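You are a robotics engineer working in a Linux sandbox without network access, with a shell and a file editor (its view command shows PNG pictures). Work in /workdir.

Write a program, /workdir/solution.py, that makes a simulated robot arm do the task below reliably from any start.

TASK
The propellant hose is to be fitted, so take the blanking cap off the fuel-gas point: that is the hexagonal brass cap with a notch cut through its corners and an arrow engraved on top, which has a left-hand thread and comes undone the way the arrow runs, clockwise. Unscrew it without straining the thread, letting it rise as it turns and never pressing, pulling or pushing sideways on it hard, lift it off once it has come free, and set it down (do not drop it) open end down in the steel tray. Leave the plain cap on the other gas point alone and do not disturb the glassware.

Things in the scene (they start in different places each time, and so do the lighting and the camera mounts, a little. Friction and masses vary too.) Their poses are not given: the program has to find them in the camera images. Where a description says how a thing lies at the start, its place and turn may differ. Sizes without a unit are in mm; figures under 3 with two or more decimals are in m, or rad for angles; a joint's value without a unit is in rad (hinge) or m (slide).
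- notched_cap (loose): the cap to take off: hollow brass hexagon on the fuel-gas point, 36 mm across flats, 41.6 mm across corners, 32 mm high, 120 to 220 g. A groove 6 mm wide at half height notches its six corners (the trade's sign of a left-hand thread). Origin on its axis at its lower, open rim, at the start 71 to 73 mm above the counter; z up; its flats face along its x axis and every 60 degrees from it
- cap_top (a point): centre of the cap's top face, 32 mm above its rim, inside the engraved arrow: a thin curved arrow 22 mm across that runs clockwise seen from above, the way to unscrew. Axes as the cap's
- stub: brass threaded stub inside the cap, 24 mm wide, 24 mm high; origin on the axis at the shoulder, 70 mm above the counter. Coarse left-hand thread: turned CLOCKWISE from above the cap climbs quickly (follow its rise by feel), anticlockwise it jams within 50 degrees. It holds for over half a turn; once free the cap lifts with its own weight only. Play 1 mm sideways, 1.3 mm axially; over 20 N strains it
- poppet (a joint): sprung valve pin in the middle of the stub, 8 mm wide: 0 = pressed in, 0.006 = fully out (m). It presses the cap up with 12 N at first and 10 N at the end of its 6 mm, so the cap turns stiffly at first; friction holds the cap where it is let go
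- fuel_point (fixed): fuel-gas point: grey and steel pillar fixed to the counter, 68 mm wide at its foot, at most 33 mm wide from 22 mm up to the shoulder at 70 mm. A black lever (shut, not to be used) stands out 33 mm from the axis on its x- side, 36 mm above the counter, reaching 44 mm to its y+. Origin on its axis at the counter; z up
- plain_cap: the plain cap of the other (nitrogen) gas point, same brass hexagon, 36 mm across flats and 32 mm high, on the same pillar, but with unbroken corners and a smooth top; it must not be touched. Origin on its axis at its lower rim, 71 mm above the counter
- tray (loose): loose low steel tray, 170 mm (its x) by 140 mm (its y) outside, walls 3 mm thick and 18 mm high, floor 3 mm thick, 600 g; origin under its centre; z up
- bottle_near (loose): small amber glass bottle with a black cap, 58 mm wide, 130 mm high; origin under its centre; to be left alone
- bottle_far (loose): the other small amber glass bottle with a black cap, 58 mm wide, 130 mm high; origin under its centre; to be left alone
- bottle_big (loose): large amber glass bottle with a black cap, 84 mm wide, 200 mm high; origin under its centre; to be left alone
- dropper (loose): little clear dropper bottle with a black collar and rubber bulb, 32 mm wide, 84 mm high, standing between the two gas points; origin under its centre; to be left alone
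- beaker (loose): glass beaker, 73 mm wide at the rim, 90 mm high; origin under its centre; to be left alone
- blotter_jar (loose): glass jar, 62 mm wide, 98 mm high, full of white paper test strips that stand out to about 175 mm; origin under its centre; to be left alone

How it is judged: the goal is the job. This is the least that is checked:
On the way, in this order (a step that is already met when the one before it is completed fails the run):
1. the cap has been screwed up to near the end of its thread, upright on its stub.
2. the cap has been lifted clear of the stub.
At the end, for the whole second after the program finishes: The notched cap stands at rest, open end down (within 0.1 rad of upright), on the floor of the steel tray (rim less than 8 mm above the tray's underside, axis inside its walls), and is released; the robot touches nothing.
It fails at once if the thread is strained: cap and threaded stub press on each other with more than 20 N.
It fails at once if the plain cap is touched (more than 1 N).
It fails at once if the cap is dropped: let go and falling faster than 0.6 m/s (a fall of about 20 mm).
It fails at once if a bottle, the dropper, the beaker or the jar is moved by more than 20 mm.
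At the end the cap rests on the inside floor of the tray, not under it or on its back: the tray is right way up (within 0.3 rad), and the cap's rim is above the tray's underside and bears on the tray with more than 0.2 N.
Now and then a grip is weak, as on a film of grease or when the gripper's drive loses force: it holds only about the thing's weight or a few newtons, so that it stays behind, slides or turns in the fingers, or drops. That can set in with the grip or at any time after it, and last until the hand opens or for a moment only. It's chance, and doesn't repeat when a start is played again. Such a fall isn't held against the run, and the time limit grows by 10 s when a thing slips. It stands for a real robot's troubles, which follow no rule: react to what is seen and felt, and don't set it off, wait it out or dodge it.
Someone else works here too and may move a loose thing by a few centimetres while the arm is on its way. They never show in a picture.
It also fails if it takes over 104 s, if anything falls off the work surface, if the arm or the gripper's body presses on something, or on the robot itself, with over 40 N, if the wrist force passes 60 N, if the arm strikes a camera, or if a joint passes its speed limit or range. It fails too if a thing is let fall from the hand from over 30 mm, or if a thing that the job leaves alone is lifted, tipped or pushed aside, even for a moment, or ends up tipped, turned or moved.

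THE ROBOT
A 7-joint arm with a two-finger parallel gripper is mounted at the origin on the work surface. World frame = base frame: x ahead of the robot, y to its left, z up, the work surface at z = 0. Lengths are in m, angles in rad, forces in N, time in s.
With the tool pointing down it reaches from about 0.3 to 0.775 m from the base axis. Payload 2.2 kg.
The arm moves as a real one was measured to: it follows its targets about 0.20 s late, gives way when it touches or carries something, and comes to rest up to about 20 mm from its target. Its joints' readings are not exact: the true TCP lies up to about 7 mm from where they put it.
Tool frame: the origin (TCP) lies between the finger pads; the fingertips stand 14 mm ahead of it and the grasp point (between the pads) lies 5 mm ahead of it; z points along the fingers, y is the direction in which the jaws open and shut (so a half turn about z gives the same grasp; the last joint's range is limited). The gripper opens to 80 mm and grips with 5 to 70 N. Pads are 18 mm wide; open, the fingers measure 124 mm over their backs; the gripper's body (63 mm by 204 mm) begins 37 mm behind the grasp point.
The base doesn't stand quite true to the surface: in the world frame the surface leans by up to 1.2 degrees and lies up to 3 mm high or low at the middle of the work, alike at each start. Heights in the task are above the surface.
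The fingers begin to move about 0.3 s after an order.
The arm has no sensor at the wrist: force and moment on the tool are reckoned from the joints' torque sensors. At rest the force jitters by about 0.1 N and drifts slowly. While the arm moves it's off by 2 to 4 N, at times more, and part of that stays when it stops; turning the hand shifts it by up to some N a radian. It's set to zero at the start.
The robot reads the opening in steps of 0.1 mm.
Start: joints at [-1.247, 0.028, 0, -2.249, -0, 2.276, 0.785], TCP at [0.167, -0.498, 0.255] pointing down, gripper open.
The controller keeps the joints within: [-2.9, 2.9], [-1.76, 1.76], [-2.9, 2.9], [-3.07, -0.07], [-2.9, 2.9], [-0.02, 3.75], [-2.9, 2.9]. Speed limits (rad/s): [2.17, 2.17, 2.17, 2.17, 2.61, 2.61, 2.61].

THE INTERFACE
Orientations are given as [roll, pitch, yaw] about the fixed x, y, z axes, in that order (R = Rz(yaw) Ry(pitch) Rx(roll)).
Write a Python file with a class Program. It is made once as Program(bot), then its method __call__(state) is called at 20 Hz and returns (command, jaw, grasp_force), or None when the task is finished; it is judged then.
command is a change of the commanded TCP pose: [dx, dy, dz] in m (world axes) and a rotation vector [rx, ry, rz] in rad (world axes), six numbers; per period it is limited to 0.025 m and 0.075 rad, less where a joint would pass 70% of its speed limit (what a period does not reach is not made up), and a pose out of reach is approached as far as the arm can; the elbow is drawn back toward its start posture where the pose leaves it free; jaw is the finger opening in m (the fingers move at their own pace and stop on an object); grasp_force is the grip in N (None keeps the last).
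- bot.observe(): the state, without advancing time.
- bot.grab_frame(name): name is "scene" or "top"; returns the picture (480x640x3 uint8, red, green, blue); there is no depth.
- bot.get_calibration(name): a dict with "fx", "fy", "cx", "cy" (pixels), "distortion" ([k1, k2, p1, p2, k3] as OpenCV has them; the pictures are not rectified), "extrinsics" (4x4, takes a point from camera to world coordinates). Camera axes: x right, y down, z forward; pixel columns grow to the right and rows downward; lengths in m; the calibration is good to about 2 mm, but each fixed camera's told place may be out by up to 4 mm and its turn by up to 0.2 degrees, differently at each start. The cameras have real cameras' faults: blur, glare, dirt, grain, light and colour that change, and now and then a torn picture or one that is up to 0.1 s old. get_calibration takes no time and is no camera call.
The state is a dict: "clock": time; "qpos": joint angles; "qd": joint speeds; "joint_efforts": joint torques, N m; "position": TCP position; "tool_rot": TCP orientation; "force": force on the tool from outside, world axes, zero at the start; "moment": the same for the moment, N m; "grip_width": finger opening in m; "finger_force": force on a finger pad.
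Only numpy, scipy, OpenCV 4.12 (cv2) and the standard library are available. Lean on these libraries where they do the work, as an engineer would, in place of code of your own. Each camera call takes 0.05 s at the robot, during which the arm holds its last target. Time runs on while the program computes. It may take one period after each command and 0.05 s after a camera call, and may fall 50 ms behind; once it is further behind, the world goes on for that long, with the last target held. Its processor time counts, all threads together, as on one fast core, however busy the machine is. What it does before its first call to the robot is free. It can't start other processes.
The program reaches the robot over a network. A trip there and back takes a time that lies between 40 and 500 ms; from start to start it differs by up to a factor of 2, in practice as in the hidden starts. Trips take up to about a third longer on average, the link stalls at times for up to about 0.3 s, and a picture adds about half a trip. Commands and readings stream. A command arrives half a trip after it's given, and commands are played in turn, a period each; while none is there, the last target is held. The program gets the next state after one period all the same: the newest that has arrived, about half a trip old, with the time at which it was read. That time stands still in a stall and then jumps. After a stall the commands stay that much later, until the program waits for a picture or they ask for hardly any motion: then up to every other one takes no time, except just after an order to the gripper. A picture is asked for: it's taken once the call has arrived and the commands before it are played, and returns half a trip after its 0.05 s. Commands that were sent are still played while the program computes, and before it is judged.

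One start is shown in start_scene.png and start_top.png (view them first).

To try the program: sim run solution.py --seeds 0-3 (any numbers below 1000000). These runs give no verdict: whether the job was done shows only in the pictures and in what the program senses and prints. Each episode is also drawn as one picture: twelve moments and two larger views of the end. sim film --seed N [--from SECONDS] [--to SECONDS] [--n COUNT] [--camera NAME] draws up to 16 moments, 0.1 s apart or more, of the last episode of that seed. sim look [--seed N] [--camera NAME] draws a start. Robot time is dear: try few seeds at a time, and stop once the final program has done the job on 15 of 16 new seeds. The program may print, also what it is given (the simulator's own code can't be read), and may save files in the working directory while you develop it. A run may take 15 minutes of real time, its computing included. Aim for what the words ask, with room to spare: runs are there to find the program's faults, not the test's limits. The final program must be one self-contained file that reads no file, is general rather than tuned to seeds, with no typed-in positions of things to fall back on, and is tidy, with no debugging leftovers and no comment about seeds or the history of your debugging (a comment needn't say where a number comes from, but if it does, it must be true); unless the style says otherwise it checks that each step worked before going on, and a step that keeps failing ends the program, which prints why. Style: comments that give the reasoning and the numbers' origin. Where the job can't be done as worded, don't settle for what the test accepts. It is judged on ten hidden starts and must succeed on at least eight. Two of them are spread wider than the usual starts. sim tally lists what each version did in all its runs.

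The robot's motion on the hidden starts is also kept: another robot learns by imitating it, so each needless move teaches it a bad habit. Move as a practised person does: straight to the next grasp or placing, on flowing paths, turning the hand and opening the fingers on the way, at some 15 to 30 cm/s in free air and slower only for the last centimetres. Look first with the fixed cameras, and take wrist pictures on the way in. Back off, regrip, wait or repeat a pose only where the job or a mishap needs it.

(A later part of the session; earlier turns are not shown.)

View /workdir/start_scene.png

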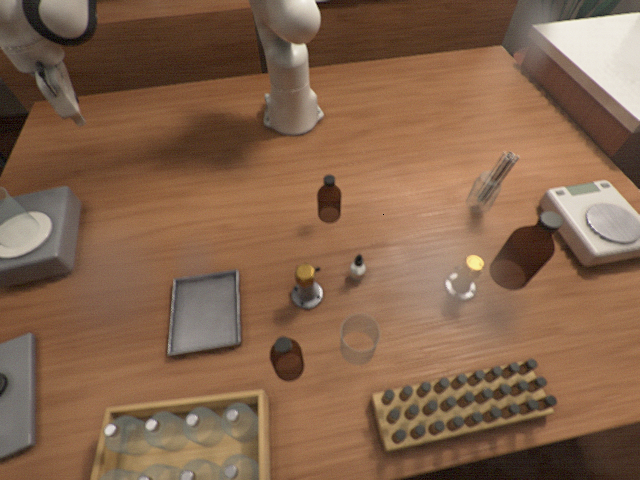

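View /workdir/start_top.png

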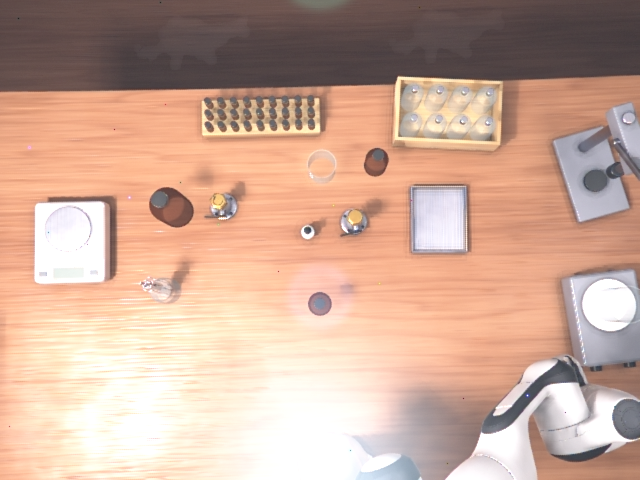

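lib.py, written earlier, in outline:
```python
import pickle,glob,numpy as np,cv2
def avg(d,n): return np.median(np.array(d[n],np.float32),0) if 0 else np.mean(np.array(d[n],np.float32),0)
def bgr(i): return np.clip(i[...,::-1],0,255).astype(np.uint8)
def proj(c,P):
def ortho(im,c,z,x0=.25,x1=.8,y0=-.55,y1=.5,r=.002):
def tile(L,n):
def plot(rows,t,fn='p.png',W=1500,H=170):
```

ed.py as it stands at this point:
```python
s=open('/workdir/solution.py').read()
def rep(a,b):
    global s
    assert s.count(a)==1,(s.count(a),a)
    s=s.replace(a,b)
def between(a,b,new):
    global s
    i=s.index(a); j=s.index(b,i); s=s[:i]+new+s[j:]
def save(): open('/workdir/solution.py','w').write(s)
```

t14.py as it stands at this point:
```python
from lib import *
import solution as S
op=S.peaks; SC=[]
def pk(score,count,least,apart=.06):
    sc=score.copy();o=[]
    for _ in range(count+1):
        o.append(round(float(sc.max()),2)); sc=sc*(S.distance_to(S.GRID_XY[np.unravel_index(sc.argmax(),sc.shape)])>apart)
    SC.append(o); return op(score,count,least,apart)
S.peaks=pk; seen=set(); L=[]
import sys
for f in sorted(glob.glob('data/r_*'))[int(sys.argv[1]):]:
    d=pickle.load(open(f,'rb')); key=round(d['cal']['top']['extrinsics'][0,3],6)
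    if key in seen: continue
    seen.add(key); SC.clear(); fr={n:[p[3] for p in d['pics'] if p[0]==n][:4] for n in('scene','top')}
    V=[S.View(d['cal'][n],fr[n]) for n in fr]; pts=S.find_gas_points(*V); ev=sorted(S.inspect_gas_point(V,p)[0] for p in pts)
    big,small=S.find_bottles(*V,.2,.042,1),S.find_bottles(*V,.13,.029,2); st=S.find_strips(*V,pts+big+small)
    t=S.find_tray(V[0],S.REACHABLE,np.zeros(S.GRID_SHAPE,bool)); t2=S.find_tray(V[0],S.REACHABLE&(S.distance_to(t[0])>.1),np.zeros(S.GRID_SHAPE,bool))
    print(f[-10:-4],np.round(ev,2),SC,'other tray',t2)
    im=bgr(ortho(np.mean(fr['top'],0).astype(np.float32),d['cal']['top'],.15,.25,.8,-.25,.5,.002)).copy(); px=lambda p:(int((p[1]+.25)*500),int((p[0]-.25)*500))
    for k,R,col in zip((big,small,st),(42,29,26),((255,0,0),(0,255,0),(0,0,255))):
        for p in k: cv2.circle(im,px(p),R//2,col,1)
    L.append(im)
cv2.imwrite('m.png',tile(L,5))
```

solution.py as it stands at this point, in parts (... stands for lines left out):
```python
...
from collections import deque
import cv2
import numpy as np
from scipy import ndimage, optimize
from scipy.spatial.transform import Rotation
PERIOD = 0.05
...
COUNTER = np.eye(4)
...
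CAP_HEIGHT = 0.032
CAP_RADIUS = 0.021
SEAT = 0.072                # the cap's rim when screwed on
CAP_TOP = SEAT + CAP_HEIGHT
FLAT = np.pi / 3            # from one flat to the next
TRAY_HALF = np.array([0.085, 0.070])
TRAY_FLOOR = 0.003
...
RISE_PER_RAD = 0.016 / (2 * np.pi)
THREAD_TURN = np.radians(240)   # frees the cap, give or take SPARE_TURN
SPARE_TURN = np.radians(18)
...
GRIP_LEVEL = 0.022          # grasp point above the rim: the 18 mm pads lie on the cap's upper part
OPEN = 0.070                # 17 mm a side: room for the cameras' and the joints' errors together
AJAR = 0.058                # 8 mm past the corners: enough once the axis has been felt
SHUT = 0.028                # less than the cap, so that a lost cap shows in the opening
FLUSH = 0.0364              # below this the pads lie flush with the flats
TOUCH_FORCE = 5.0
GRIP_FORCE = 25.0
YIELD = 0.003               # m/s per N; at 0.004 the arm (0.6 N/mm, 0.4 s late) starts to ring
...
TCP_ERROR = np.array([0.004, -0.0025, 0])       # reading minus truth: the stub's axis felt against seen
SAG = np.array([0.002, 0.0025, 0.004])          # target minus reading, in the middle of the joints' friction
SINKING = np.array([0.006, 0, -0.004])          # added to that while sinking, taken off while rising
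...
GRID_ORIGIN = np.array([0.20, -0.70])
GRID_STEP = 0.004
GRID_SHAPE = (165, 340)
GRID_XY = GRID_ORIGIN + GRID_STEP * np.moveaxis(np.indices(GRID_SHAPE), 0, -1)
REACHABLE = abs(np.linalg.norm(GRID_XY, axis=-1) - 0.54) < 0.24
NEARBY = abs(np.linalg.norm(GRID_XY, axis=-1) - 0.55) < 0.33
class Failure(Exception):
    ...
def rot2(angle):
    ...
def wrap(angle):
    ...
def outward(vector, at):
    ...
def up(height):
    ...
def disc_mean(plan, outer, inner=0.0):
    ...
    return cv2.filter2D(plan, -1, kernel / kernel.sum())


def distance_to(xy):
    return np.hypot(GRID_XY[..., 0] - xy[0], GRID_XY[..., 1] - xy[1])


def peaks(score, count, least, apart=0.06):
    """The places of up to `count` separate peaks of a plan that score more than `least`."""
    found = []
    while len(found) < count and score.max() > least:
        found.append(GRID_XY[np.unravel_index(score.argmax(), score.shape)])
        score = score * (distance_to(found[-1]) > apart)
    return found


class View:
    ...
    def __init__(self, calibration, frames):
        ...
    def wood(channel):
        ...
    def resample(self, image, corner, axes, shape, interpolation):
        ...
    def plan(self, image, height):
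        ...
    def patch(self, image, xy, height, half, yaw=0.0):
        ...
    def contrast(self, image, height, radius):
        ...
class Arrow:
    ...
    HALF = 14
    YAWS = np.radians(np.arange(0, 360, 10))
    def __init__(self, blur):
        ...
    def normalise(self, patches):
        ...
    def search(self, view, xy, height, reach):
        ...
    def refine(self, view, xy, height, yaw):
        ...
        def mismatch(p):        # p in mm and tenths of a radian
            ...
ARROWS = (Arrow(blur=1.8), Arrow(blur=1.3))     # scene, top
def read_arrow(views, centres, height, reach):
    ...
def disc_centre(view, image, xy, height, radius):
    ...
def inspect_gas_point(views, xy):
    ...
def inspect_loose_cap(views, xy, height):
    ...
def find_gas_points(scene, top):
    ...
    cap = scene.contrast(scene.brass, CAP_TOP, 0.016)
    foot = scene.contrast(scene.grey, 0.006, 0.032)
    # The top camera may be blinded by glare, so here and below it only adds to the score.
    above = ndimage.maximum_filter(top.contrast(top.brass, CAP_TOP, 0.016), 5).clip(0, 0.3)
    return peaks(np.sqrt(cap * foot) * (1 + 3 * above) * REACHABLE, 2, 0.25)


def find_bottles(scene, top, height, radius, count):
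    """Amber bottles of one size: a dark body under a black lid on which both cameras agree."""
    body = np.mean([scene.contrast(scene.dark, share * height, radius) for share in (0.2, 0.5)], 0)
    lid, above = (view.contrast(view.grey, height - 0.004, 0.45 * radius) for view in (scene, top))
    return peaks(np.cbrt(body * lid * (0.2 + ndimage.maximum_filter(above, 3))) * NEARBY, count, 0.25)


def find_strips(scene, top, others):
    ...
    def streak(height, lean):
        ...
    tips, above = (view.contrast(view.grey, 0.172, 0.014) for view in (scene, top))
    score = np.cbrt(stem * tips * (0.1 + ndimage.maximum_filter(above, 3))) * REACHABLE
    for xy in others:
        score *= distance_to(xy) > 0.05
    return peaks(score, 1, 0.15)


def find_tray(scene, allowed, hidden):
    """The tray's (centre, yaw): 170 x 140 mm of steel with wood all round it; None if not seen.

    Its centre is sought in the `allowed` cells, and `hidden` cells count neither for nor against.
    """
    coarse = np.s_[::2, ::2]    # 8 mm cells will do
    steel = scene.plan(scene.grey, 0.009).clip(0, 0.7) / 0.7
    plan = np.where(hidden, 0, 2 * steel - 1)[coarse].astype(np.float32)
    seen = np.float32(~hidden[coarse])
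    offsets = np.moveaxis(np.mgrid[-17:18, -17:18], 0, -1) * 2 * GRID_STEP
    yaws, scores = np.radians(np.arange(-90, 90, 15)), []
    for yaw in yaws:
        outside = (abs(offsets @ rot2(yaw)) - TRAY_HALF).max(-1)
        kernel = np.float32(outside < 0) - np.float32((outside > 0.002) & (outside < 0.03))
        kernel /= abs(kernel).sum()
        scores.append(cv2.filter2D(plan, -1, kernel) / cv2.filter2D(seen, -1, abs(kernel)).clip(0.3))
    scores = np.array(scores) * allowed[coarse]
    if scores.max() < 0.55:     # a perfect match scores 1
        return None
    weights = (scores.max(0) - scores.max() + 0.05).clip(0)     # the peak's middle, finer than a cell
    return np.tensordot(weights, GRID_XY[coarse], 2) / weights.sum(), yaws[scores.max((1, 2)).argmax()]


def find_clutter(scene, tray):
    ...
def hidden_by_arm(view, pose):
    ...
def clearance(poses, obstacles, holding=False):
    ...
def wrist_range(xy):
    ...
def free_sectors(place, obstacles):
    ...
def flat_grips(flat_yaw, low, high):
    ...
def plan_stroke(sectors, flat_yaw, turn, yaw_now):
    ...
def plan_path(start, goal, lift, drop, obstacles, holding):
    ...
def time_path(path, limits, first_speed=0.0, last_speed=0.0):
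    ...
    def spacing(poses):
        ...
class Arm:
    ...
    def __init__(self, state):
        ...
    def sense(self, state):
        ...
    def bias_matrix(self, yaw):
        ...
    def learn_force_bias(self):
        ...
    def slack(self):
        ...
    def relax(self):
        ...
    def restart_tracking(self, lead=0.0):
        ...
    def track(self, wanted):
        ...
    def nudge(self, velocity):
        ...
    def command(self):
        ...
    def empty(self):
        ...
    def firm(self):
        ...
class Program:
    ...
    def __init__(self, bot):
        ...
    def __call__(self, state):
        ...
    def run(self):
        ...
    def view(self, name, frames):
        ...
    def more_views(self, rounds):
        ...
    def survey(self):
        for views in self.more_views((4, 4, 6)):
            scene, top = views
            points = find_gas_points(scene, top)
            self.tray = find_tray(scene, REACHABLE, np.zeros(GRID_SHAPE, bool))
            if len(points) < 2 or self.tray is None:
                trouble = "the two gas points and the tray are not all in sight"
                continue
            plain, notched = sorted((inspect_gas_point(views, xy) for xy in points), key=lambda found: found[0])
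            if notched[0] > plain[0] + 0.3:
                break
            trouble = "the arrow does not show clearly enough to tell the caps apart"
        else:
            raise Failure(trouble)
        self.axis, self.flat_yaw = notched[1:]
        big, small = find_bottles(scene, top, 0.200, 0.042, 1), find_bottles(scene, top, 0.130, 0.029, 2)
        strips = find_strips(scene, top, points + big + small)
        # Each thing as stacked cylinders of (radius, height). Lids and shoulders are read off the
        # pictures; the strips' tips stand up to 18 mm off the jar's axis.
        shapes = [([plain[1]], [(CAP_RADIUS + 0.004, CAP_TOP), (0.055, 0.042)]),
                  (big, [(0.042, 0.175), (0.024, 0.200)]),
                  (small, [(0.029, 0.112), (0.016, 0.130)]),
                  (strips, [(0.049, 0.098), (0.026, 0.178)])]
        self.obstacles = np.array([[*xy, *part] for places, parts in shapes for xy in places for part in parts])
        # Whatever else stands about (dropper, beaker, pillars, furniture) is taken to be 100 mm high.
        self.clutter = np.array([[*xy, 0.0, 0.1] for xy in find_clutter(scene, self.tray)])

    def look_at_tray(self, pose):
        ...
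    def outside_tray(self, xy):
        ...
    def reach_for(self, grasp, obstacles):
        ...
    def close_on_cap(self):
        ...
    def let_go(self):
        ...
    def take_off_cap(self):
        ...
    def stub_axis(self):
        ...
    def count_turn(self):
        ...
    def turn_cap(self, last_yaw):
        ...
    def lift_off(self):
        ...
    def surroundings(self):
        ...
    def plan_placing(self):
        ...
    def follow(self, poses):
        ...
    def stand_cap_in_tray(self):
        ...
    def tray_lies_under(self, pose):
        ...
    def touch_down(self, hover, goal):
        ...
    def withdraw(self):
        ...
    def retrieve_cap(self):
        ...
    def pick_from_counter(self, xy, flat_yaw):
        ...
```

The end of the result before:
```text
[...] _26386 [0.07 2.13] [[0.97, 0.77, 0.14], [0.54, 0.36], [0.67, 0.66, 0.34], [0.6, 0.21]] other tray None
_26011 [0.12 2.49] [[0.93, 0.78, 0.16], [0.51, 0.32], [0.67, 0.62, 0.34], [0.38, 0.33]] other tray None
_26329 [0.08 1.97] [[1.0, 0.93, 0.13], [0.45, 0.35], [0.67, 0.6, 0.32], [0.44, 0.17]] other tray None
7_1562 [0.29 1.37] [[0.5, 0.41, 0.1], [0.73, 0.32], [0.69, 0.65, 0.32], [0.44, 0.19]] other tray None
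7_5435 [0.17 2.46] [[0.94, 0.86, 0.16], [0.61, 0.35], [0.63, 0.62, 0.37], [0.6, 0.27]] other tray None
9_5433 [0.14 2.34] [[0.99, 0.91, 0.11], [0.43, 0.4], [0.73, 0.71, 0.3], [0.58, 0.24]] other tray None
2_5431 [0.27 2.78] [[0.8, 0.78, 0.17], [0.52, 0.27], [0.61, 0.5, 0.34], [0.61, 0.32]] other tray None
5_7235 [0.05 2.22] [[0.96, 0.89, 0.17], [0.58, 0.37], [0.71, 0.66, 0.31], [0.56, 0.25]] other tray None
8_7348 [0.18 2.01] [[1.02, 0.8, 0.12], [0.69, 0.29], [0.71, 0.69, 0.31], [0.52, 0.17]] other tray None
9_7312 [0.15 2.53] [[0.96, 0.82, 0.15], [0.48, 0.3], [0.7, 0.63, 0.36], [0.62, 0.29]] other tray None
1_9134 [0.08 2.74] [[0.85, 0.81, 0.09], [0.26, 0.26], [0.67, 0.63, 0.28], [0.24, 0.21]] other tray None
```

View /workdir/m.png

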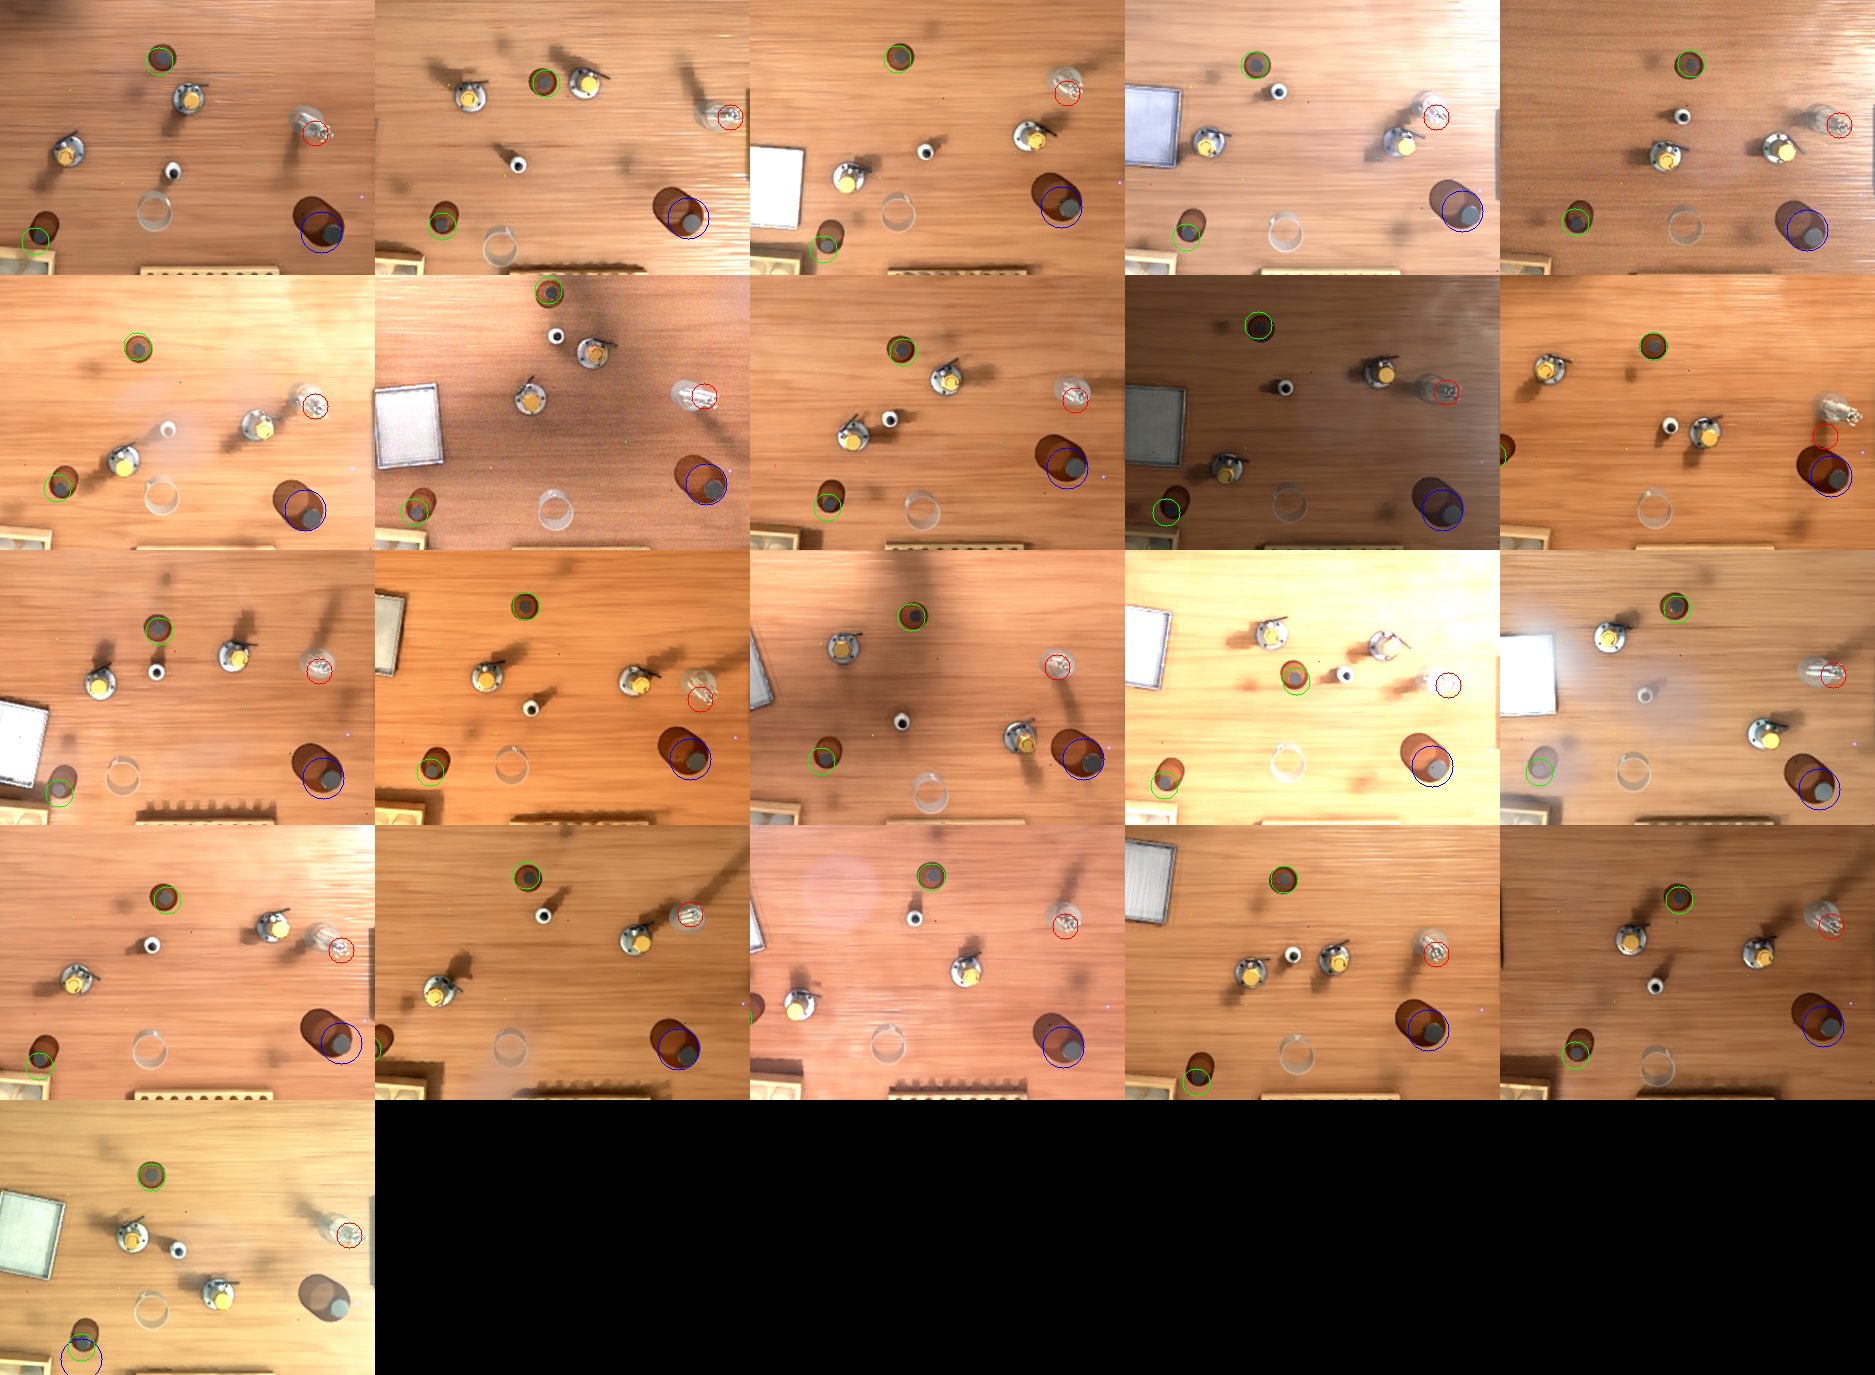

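```bash
cd /workdir; python3 -c "
from lib import *
import solution as S
L=[]
for k in('25469','9134','26011','5433'):
    d=pickle.load(open(glob.glob('data/r_*_%s.pkl'%k)[0],'rb')); fr=[p[3] for p in d['pics'] if p[0]=='scene'][:4]; v=S.View(d['cal']['scene'],fr)
    im=np.mean(fr,0); tex=cv2.GaussianBlur(abs(v.light-cv2.GaussianBlur(v.light,(0,0),1.5)),(0,0),2)
    L+=[cv2.resize(bgr(a[110:330,420:640]),None,fx=2,fy=2,interpolation=cv2.INTER_CUBIC) for a in(im,np.dstack([v.grey*255]*3),np.dstack([v.dark*255]*3),np.dstack([tex*3000]*3))]
cv2.imwrite('m.png',tile(L,4))"
```

View /workdir/m.png

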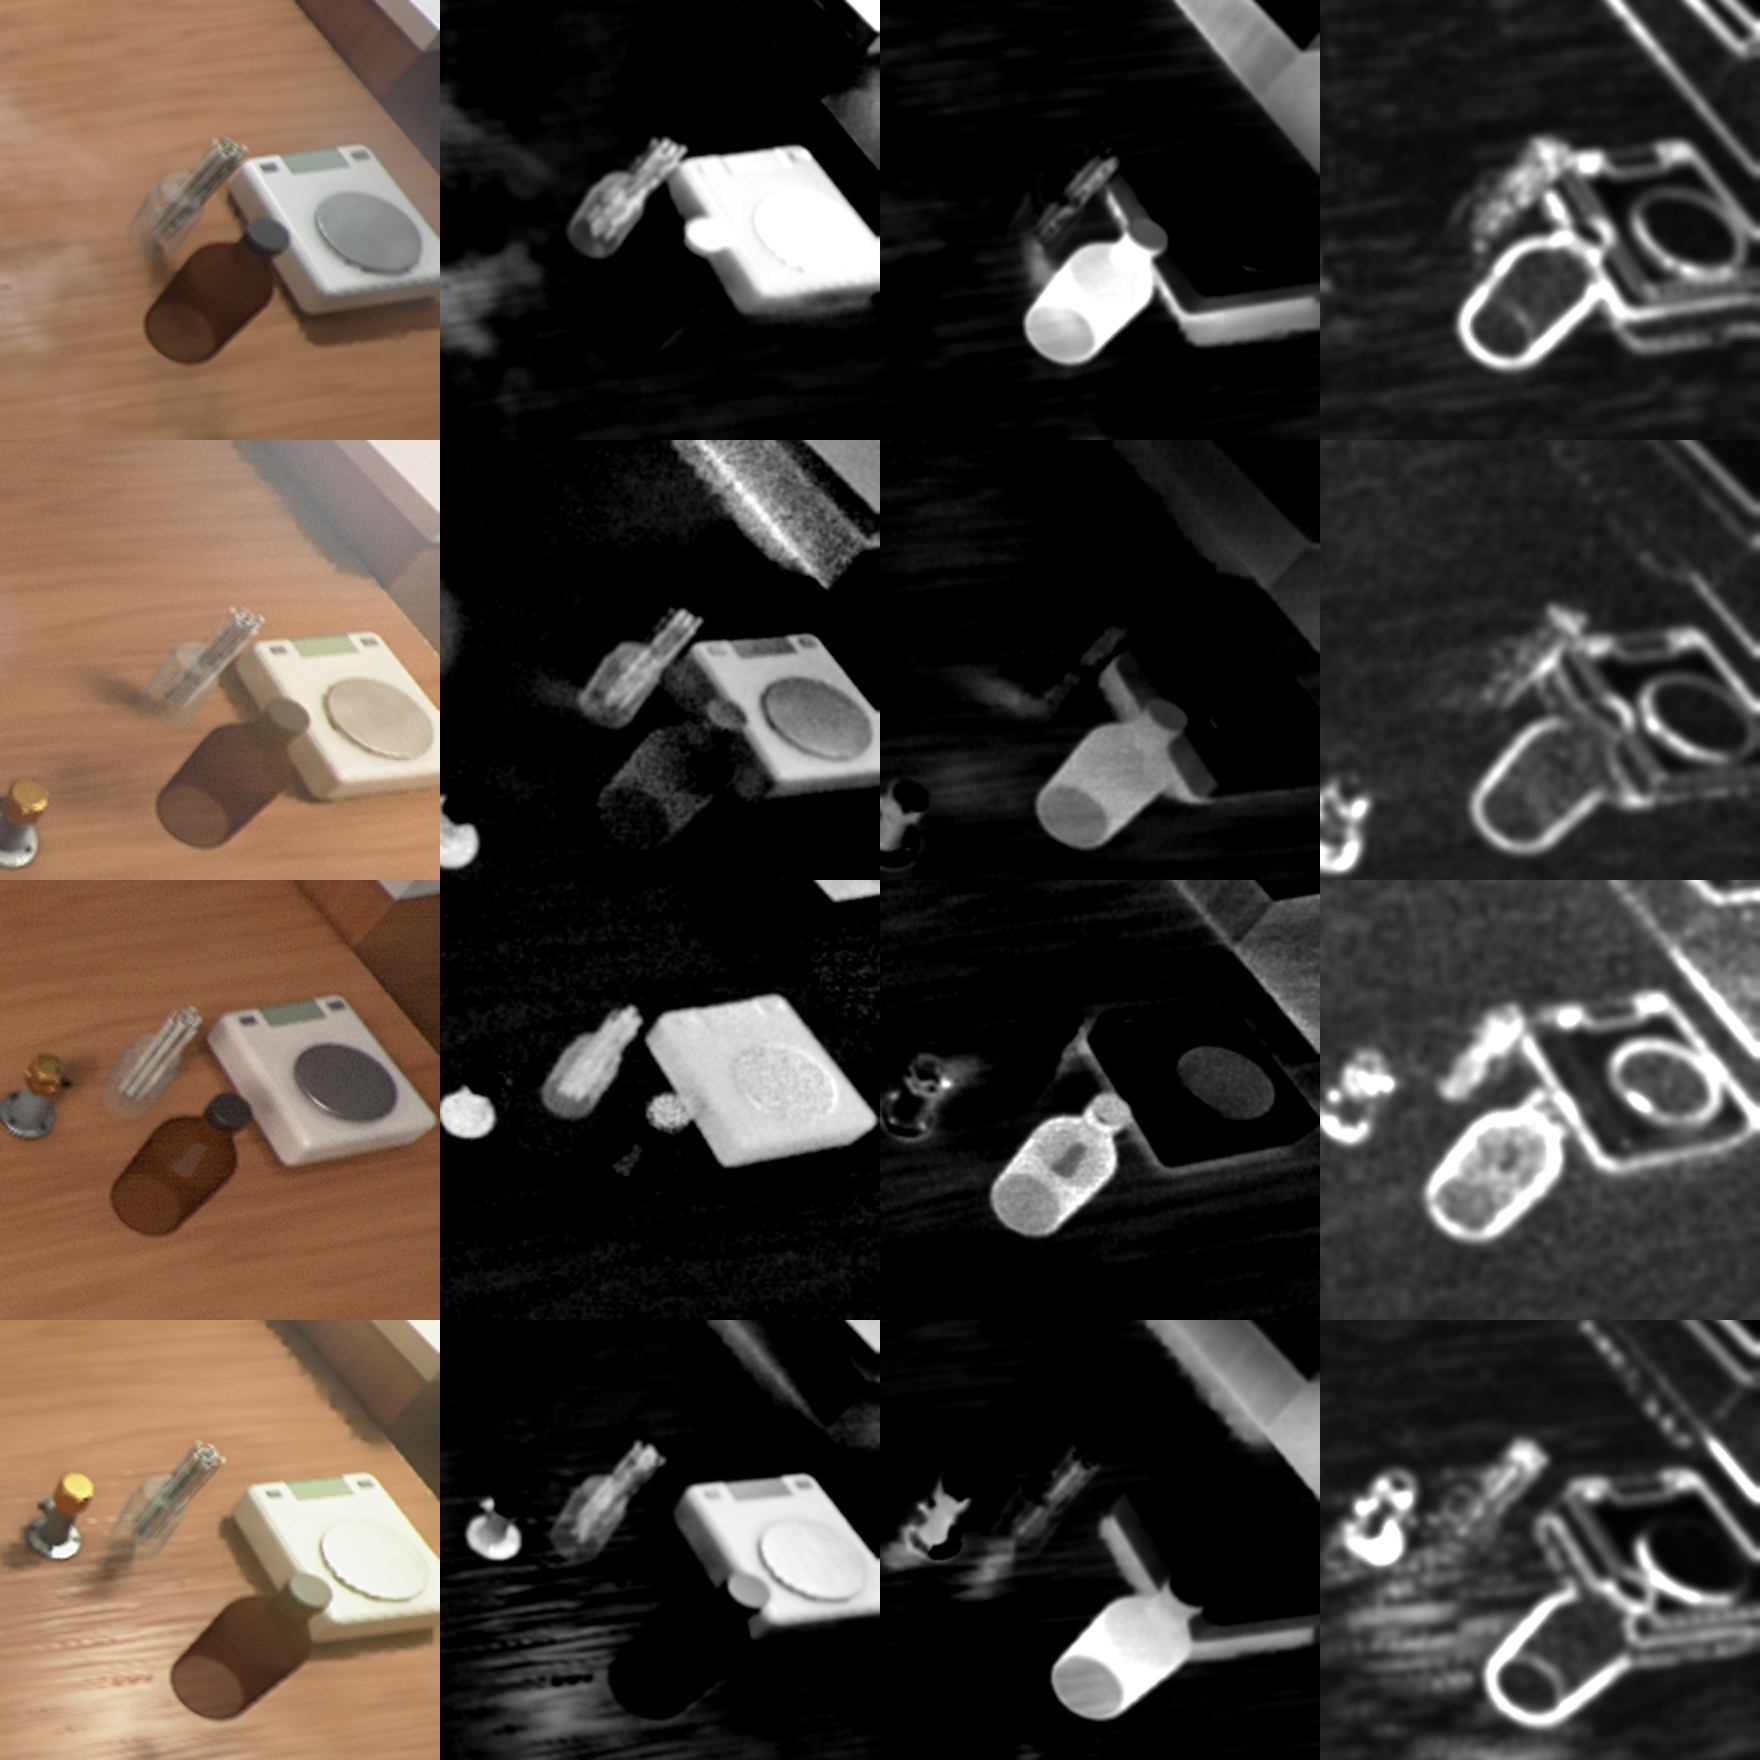

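```bash
cd /workdir; python3 - <<'E'
from ed import *
between("def find_bottles","def find_tray",'''def find_bottles(scene, top, height, radius, count, others):
    """Amber bottles of one size: a dark body in both views, best under a black lid."""
    body = np.min([scene.contrast(scene.dark, share * height, radius) for share in (0.1, 0.6)], 0)
    lid, lid_above = (view.contrast(view.grey, height - 0.004, 0.45 * radius) for view in (scene, top))
    above = top.contrast(top.dark, 0.4 * height, radius) + lid_above
    return peaks(np.cbrt(body * (0.3 + lid) * (0.2 + above)) * NEARBY * away_from(others), count, 0.25)


def find_strips(scene, top, others):
    """The tips of the jar's paper strips: in the oblique view, the end of a narrow grey streak."""
    onward = GRID_XY - scene.eye[:2]
    onward /= np.linalg.norm(onward, axis=-1, keepdims=True)
    across = onward[..., ::-1] * [1, -1]

    def shifted(plan, by):
        cells = (GRID_XY + by - GRID_ORIGIN) / GRID_STEP
        return cv2.remap(plan, cells[..., ::-1].astype(np.float32), None, cv2.INTER_NEAREST)

    def grey_at(height):
        return disc_mean(scene.plan(scene.grey, height), 0.009)

    def streak(height, lean, background):
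        plan = grey_at(height)
        ridge = plan - background(shifted(plan, 0.04 * across), shifted(plan, -0.04 * across))
        return ndimage.maximum_filter(ridge, lean).clip(0)

    # The bundle leans, so lower down it may lie a few cells to the side. The jar has wood on both
    # sides of it; higher up, the scales may show on one side.
    stem = np.min([streak(0.165, 1, np.minimum), streak(0.135, 3, np.minimum), streak(0.105, 3, np.minimum),
                   streak(0.075, 5, np.maximum), streak(0.045, 7, np.maximum)], 0)
    tips = grey_at(0.172)
    end = (tips - shifted(tips, 0.028 * onward)).clip(0)
    above = ndimage.maximum_filter(top.contrast(top.grey, 0.172, 0.014), 3) + top.contrast(top.grey, 0.1, 0.03)
    return peaks(np.cbrt(stem * (0.1 + end) * (0.1 + above)) * REACHABLE * away_from(others), 1, 0.15)


''')
rep("def peaks(",'''def away_from(places):
    return np.all([distance_to(xy) > 0.055 for xy in places], 0)


def peaks(''')
rep("        big, small = find_bottles(scene, top, 0.200, 0.042, 1), find_bottles(scene, top, 0.130, 0.029, 2)\n","        big = find_bottles(scene, top, 0.200, 0.042, 1, points)\n        small = find_bottles(scene, top, 0.130, 0.029, 2, points + big)\n")
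save()
s=open('t14.py').read()
s=s.replace("big,small=S.find_bottles(*V,.2,.042,1),S.find_bottles(*V,.13,.029,2)","big=S.find_bottles(*V,.2,.042,1,pts);small=S.find_bottles(*V,.13,.029,2,pts+big)")
s=s.replace("sorted(glob.glob('data/r_*'))[int(sys.argv[1]):]:","(sorted(glob.glob('data/c_*'))+sorted(glob.glob('data/r_*')))[int(sys.argv[1]):]:").replace("fr={n:[p[3] for p in d['pics'] if p[0]==n][:4]","fr={n:(d[n] if n in d else [p[3] for p in d['pics'] if p[0]==n])[:4]")
open('t14.py','w').write(s)
E
python3 t14.py 0
```

View /workdir/m.png

```text
7_1252 [0.5  2.48] [[0.87, 0.81, 0.12], [0.69, 0.43], [0.86, 0.86, 0.33], [0.78, 0.47]] other tray None
9_1250 [0.1  1.92] [[0.99, 0.51, 0.1], [0.81, 0.38], [0.77, 0.73, 0.36], [0.74, 0.38]] other tray None
1_2581 [0.09 1.88] [[0.85, 0.71, 0.1], [0.84, 0.44], [0.98, 0.96, 0.36], [0.72, 0.36]] other tray None
6_2584 [0.11 2.4 ] [[0.84, 0.79, 0.12], [0.8, 0.4], [0.87, 0.86, 0.33], [0.88, 0.43]] other tray None
4_2585 [0.14 1.96] [[0.93, 0.6, 0.14], [0.65, 0.39], [0.92, 0.86, 0.36], [0.6, 0.34]] other tray None
4_2583 [0.12 3.16] [[1.07, 0.87, 0.21], [0.68, 0.45], [0.81, 0.76, 0.33], [0.78, 0.52]] other tray None
1_4405 [0.19 2.33] [[0.94, 0.9, 0.14], [0.72, 0.34], [0.82, 0.79, 0.32], [0.87, 0.6]] other tray None
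1_4402 [0.11 2.31] [[0.89, 0.84, 0.12], [0.69, 0.41], [0.85, 0.77, 0.36], [0.66, 0.43]] other tray None
0_4408 [0.14 2.64] [[1.02, 0.83, 0.16], [0.67, 0.38], [0.91, 0.81, 0.53], [0.84, 0.37]] other tray (array([ 0.33519393, -0.6992624 ]), np.float64(-1.5707963267948966))
2_4411 [0.14 1.46] [[0.84, 0.53, 0.13], [0.7, 0.46], [0.85, 0.73, 0.38], [0.45, 0.38]] other tray None
3_6023 [0.1 2. ] [[1.06, 1.03, 0.1], [0.84, 0.45], [0.95, 0.94, 0.38], [0.62, 0.51]] other tray None
1_6147 [0.3  2.33] [[0.63, 0.58, 0.15], [0.81, 0.36], [0.81, 0.78, 0.39], [0.8, 0.48]] other tray None
8_6177 [0.09 2.87] [[0.83, 0.74, 0.17], [0.64, 0.44], [0.95, 0.85, 0.39], [0.8, 0.45]] other tray None
4_6180 [0.14 2.27] [[1.01, 0.92, 0.12], [0.83, 0.43], [0.89, 0.83, 0.32], [0.63, 0.33]] other tray None
5_7665 [0.11 2.28] [[0.96, 0.93, 0.17], [0.74, 0.38], [0.84, 0.77, 0.39], [0.91, 0.36]] other tray None
7_7746 [0.11 3.37] [[0.93, 0.84, 0.13], [0.7, 0.33], [0.82, 0.79, 0.4], [0.83, 0.5]] other tray None
_23666 [0.49 2.54] [[0.88, 0.73, 0.13], [0.62, 0.4], [0.74, 0.69, 0.35], [0.88, 0.52]] other tray None
_23664 [0.14 2.68] [[0.99, 0.91, 0.17], [0.67, 0.39], [0.95, 0.9, 0.46], [0.86, 0.43]] other tray None
_23667 [0.1  2.48] [[0.89, 0.79, 0.09], [0.84, 0.52], [0.88, 0.82, 0.38], [0.76, 0.35]] other tray None
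_25469 [0.16 2.06] [[0.88, 0.7, 0.12], [0.84, 0.4], [1.01, 1.0, 0.35], [0.8, 0.34]] other tray None
_26386 [0.07 2.13] [[0.97, 0.77, 0.14], [0.69, 0.45], [0.82, 0.76, 0.54], [0.88, 0.41]] other tray None
_26011 [0.12 2.49] [[0.93, 0.78, 0.16], [0.75, 0.44], [0.93, 0.85, 0.43], [0.77, 0.43]] other tray None
_26329 [0.08 1.97] [[1.0, 0.93, 0.13], [0.62, 0.36], [0.8, 0.77, 0.38], [0.65, 0.39]] other tray None
7_1562 [0.29 1.37] [[0.5, 0.41, 0.1], [0.86, 0.39], [0.87, 0.8, 0.38], [0.69, 0.34]] other tray None
7_5435 [0.17 2.46] [[0.94, 0.86, 0.16], [0.8, 0.39], [0.76, 0.68, 0.4], [0.87, 0.44]] other tray None
9_5433 [0.14 2.34] [[0.99, 0.91, 0.11], [0.64, 0.39], [0.88, 0.82, 0.32], [0.76, 0.44]] other tray None
2_5431 [0.27 2.78] [[0.8, 0.78, 0.17], [0.7, 0.37], [0.73, 0.66, 0.41], [0.88, 0.5]] other tray None
5_7235 [0.05 2.22] [[0.96, 0.89, 0.17], [0.7, 0.48], [0.87, 0.78, 0.31], [0.76, 0.42]] other tray None
8_7348 [0.18 2.01] [[1.02, 0.8, 0.12], [0.87, 0.45], [0.91, 0.9, 0.36], [0.76, 0.49]] other tray None
9_7312 [0.15 2.53] [[0.96, 0.82, 0.15], [0.61, 0.37], [0.87, 0.83, 0.39], [0.86, 0.47]] other tray None
1_9134 [0.08 2.74] [[0.85, 0.81, 0.09], [0.46, 0.36], [0.82, 0.78, 0.33], [0.81, 0.45]] other tray None
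```

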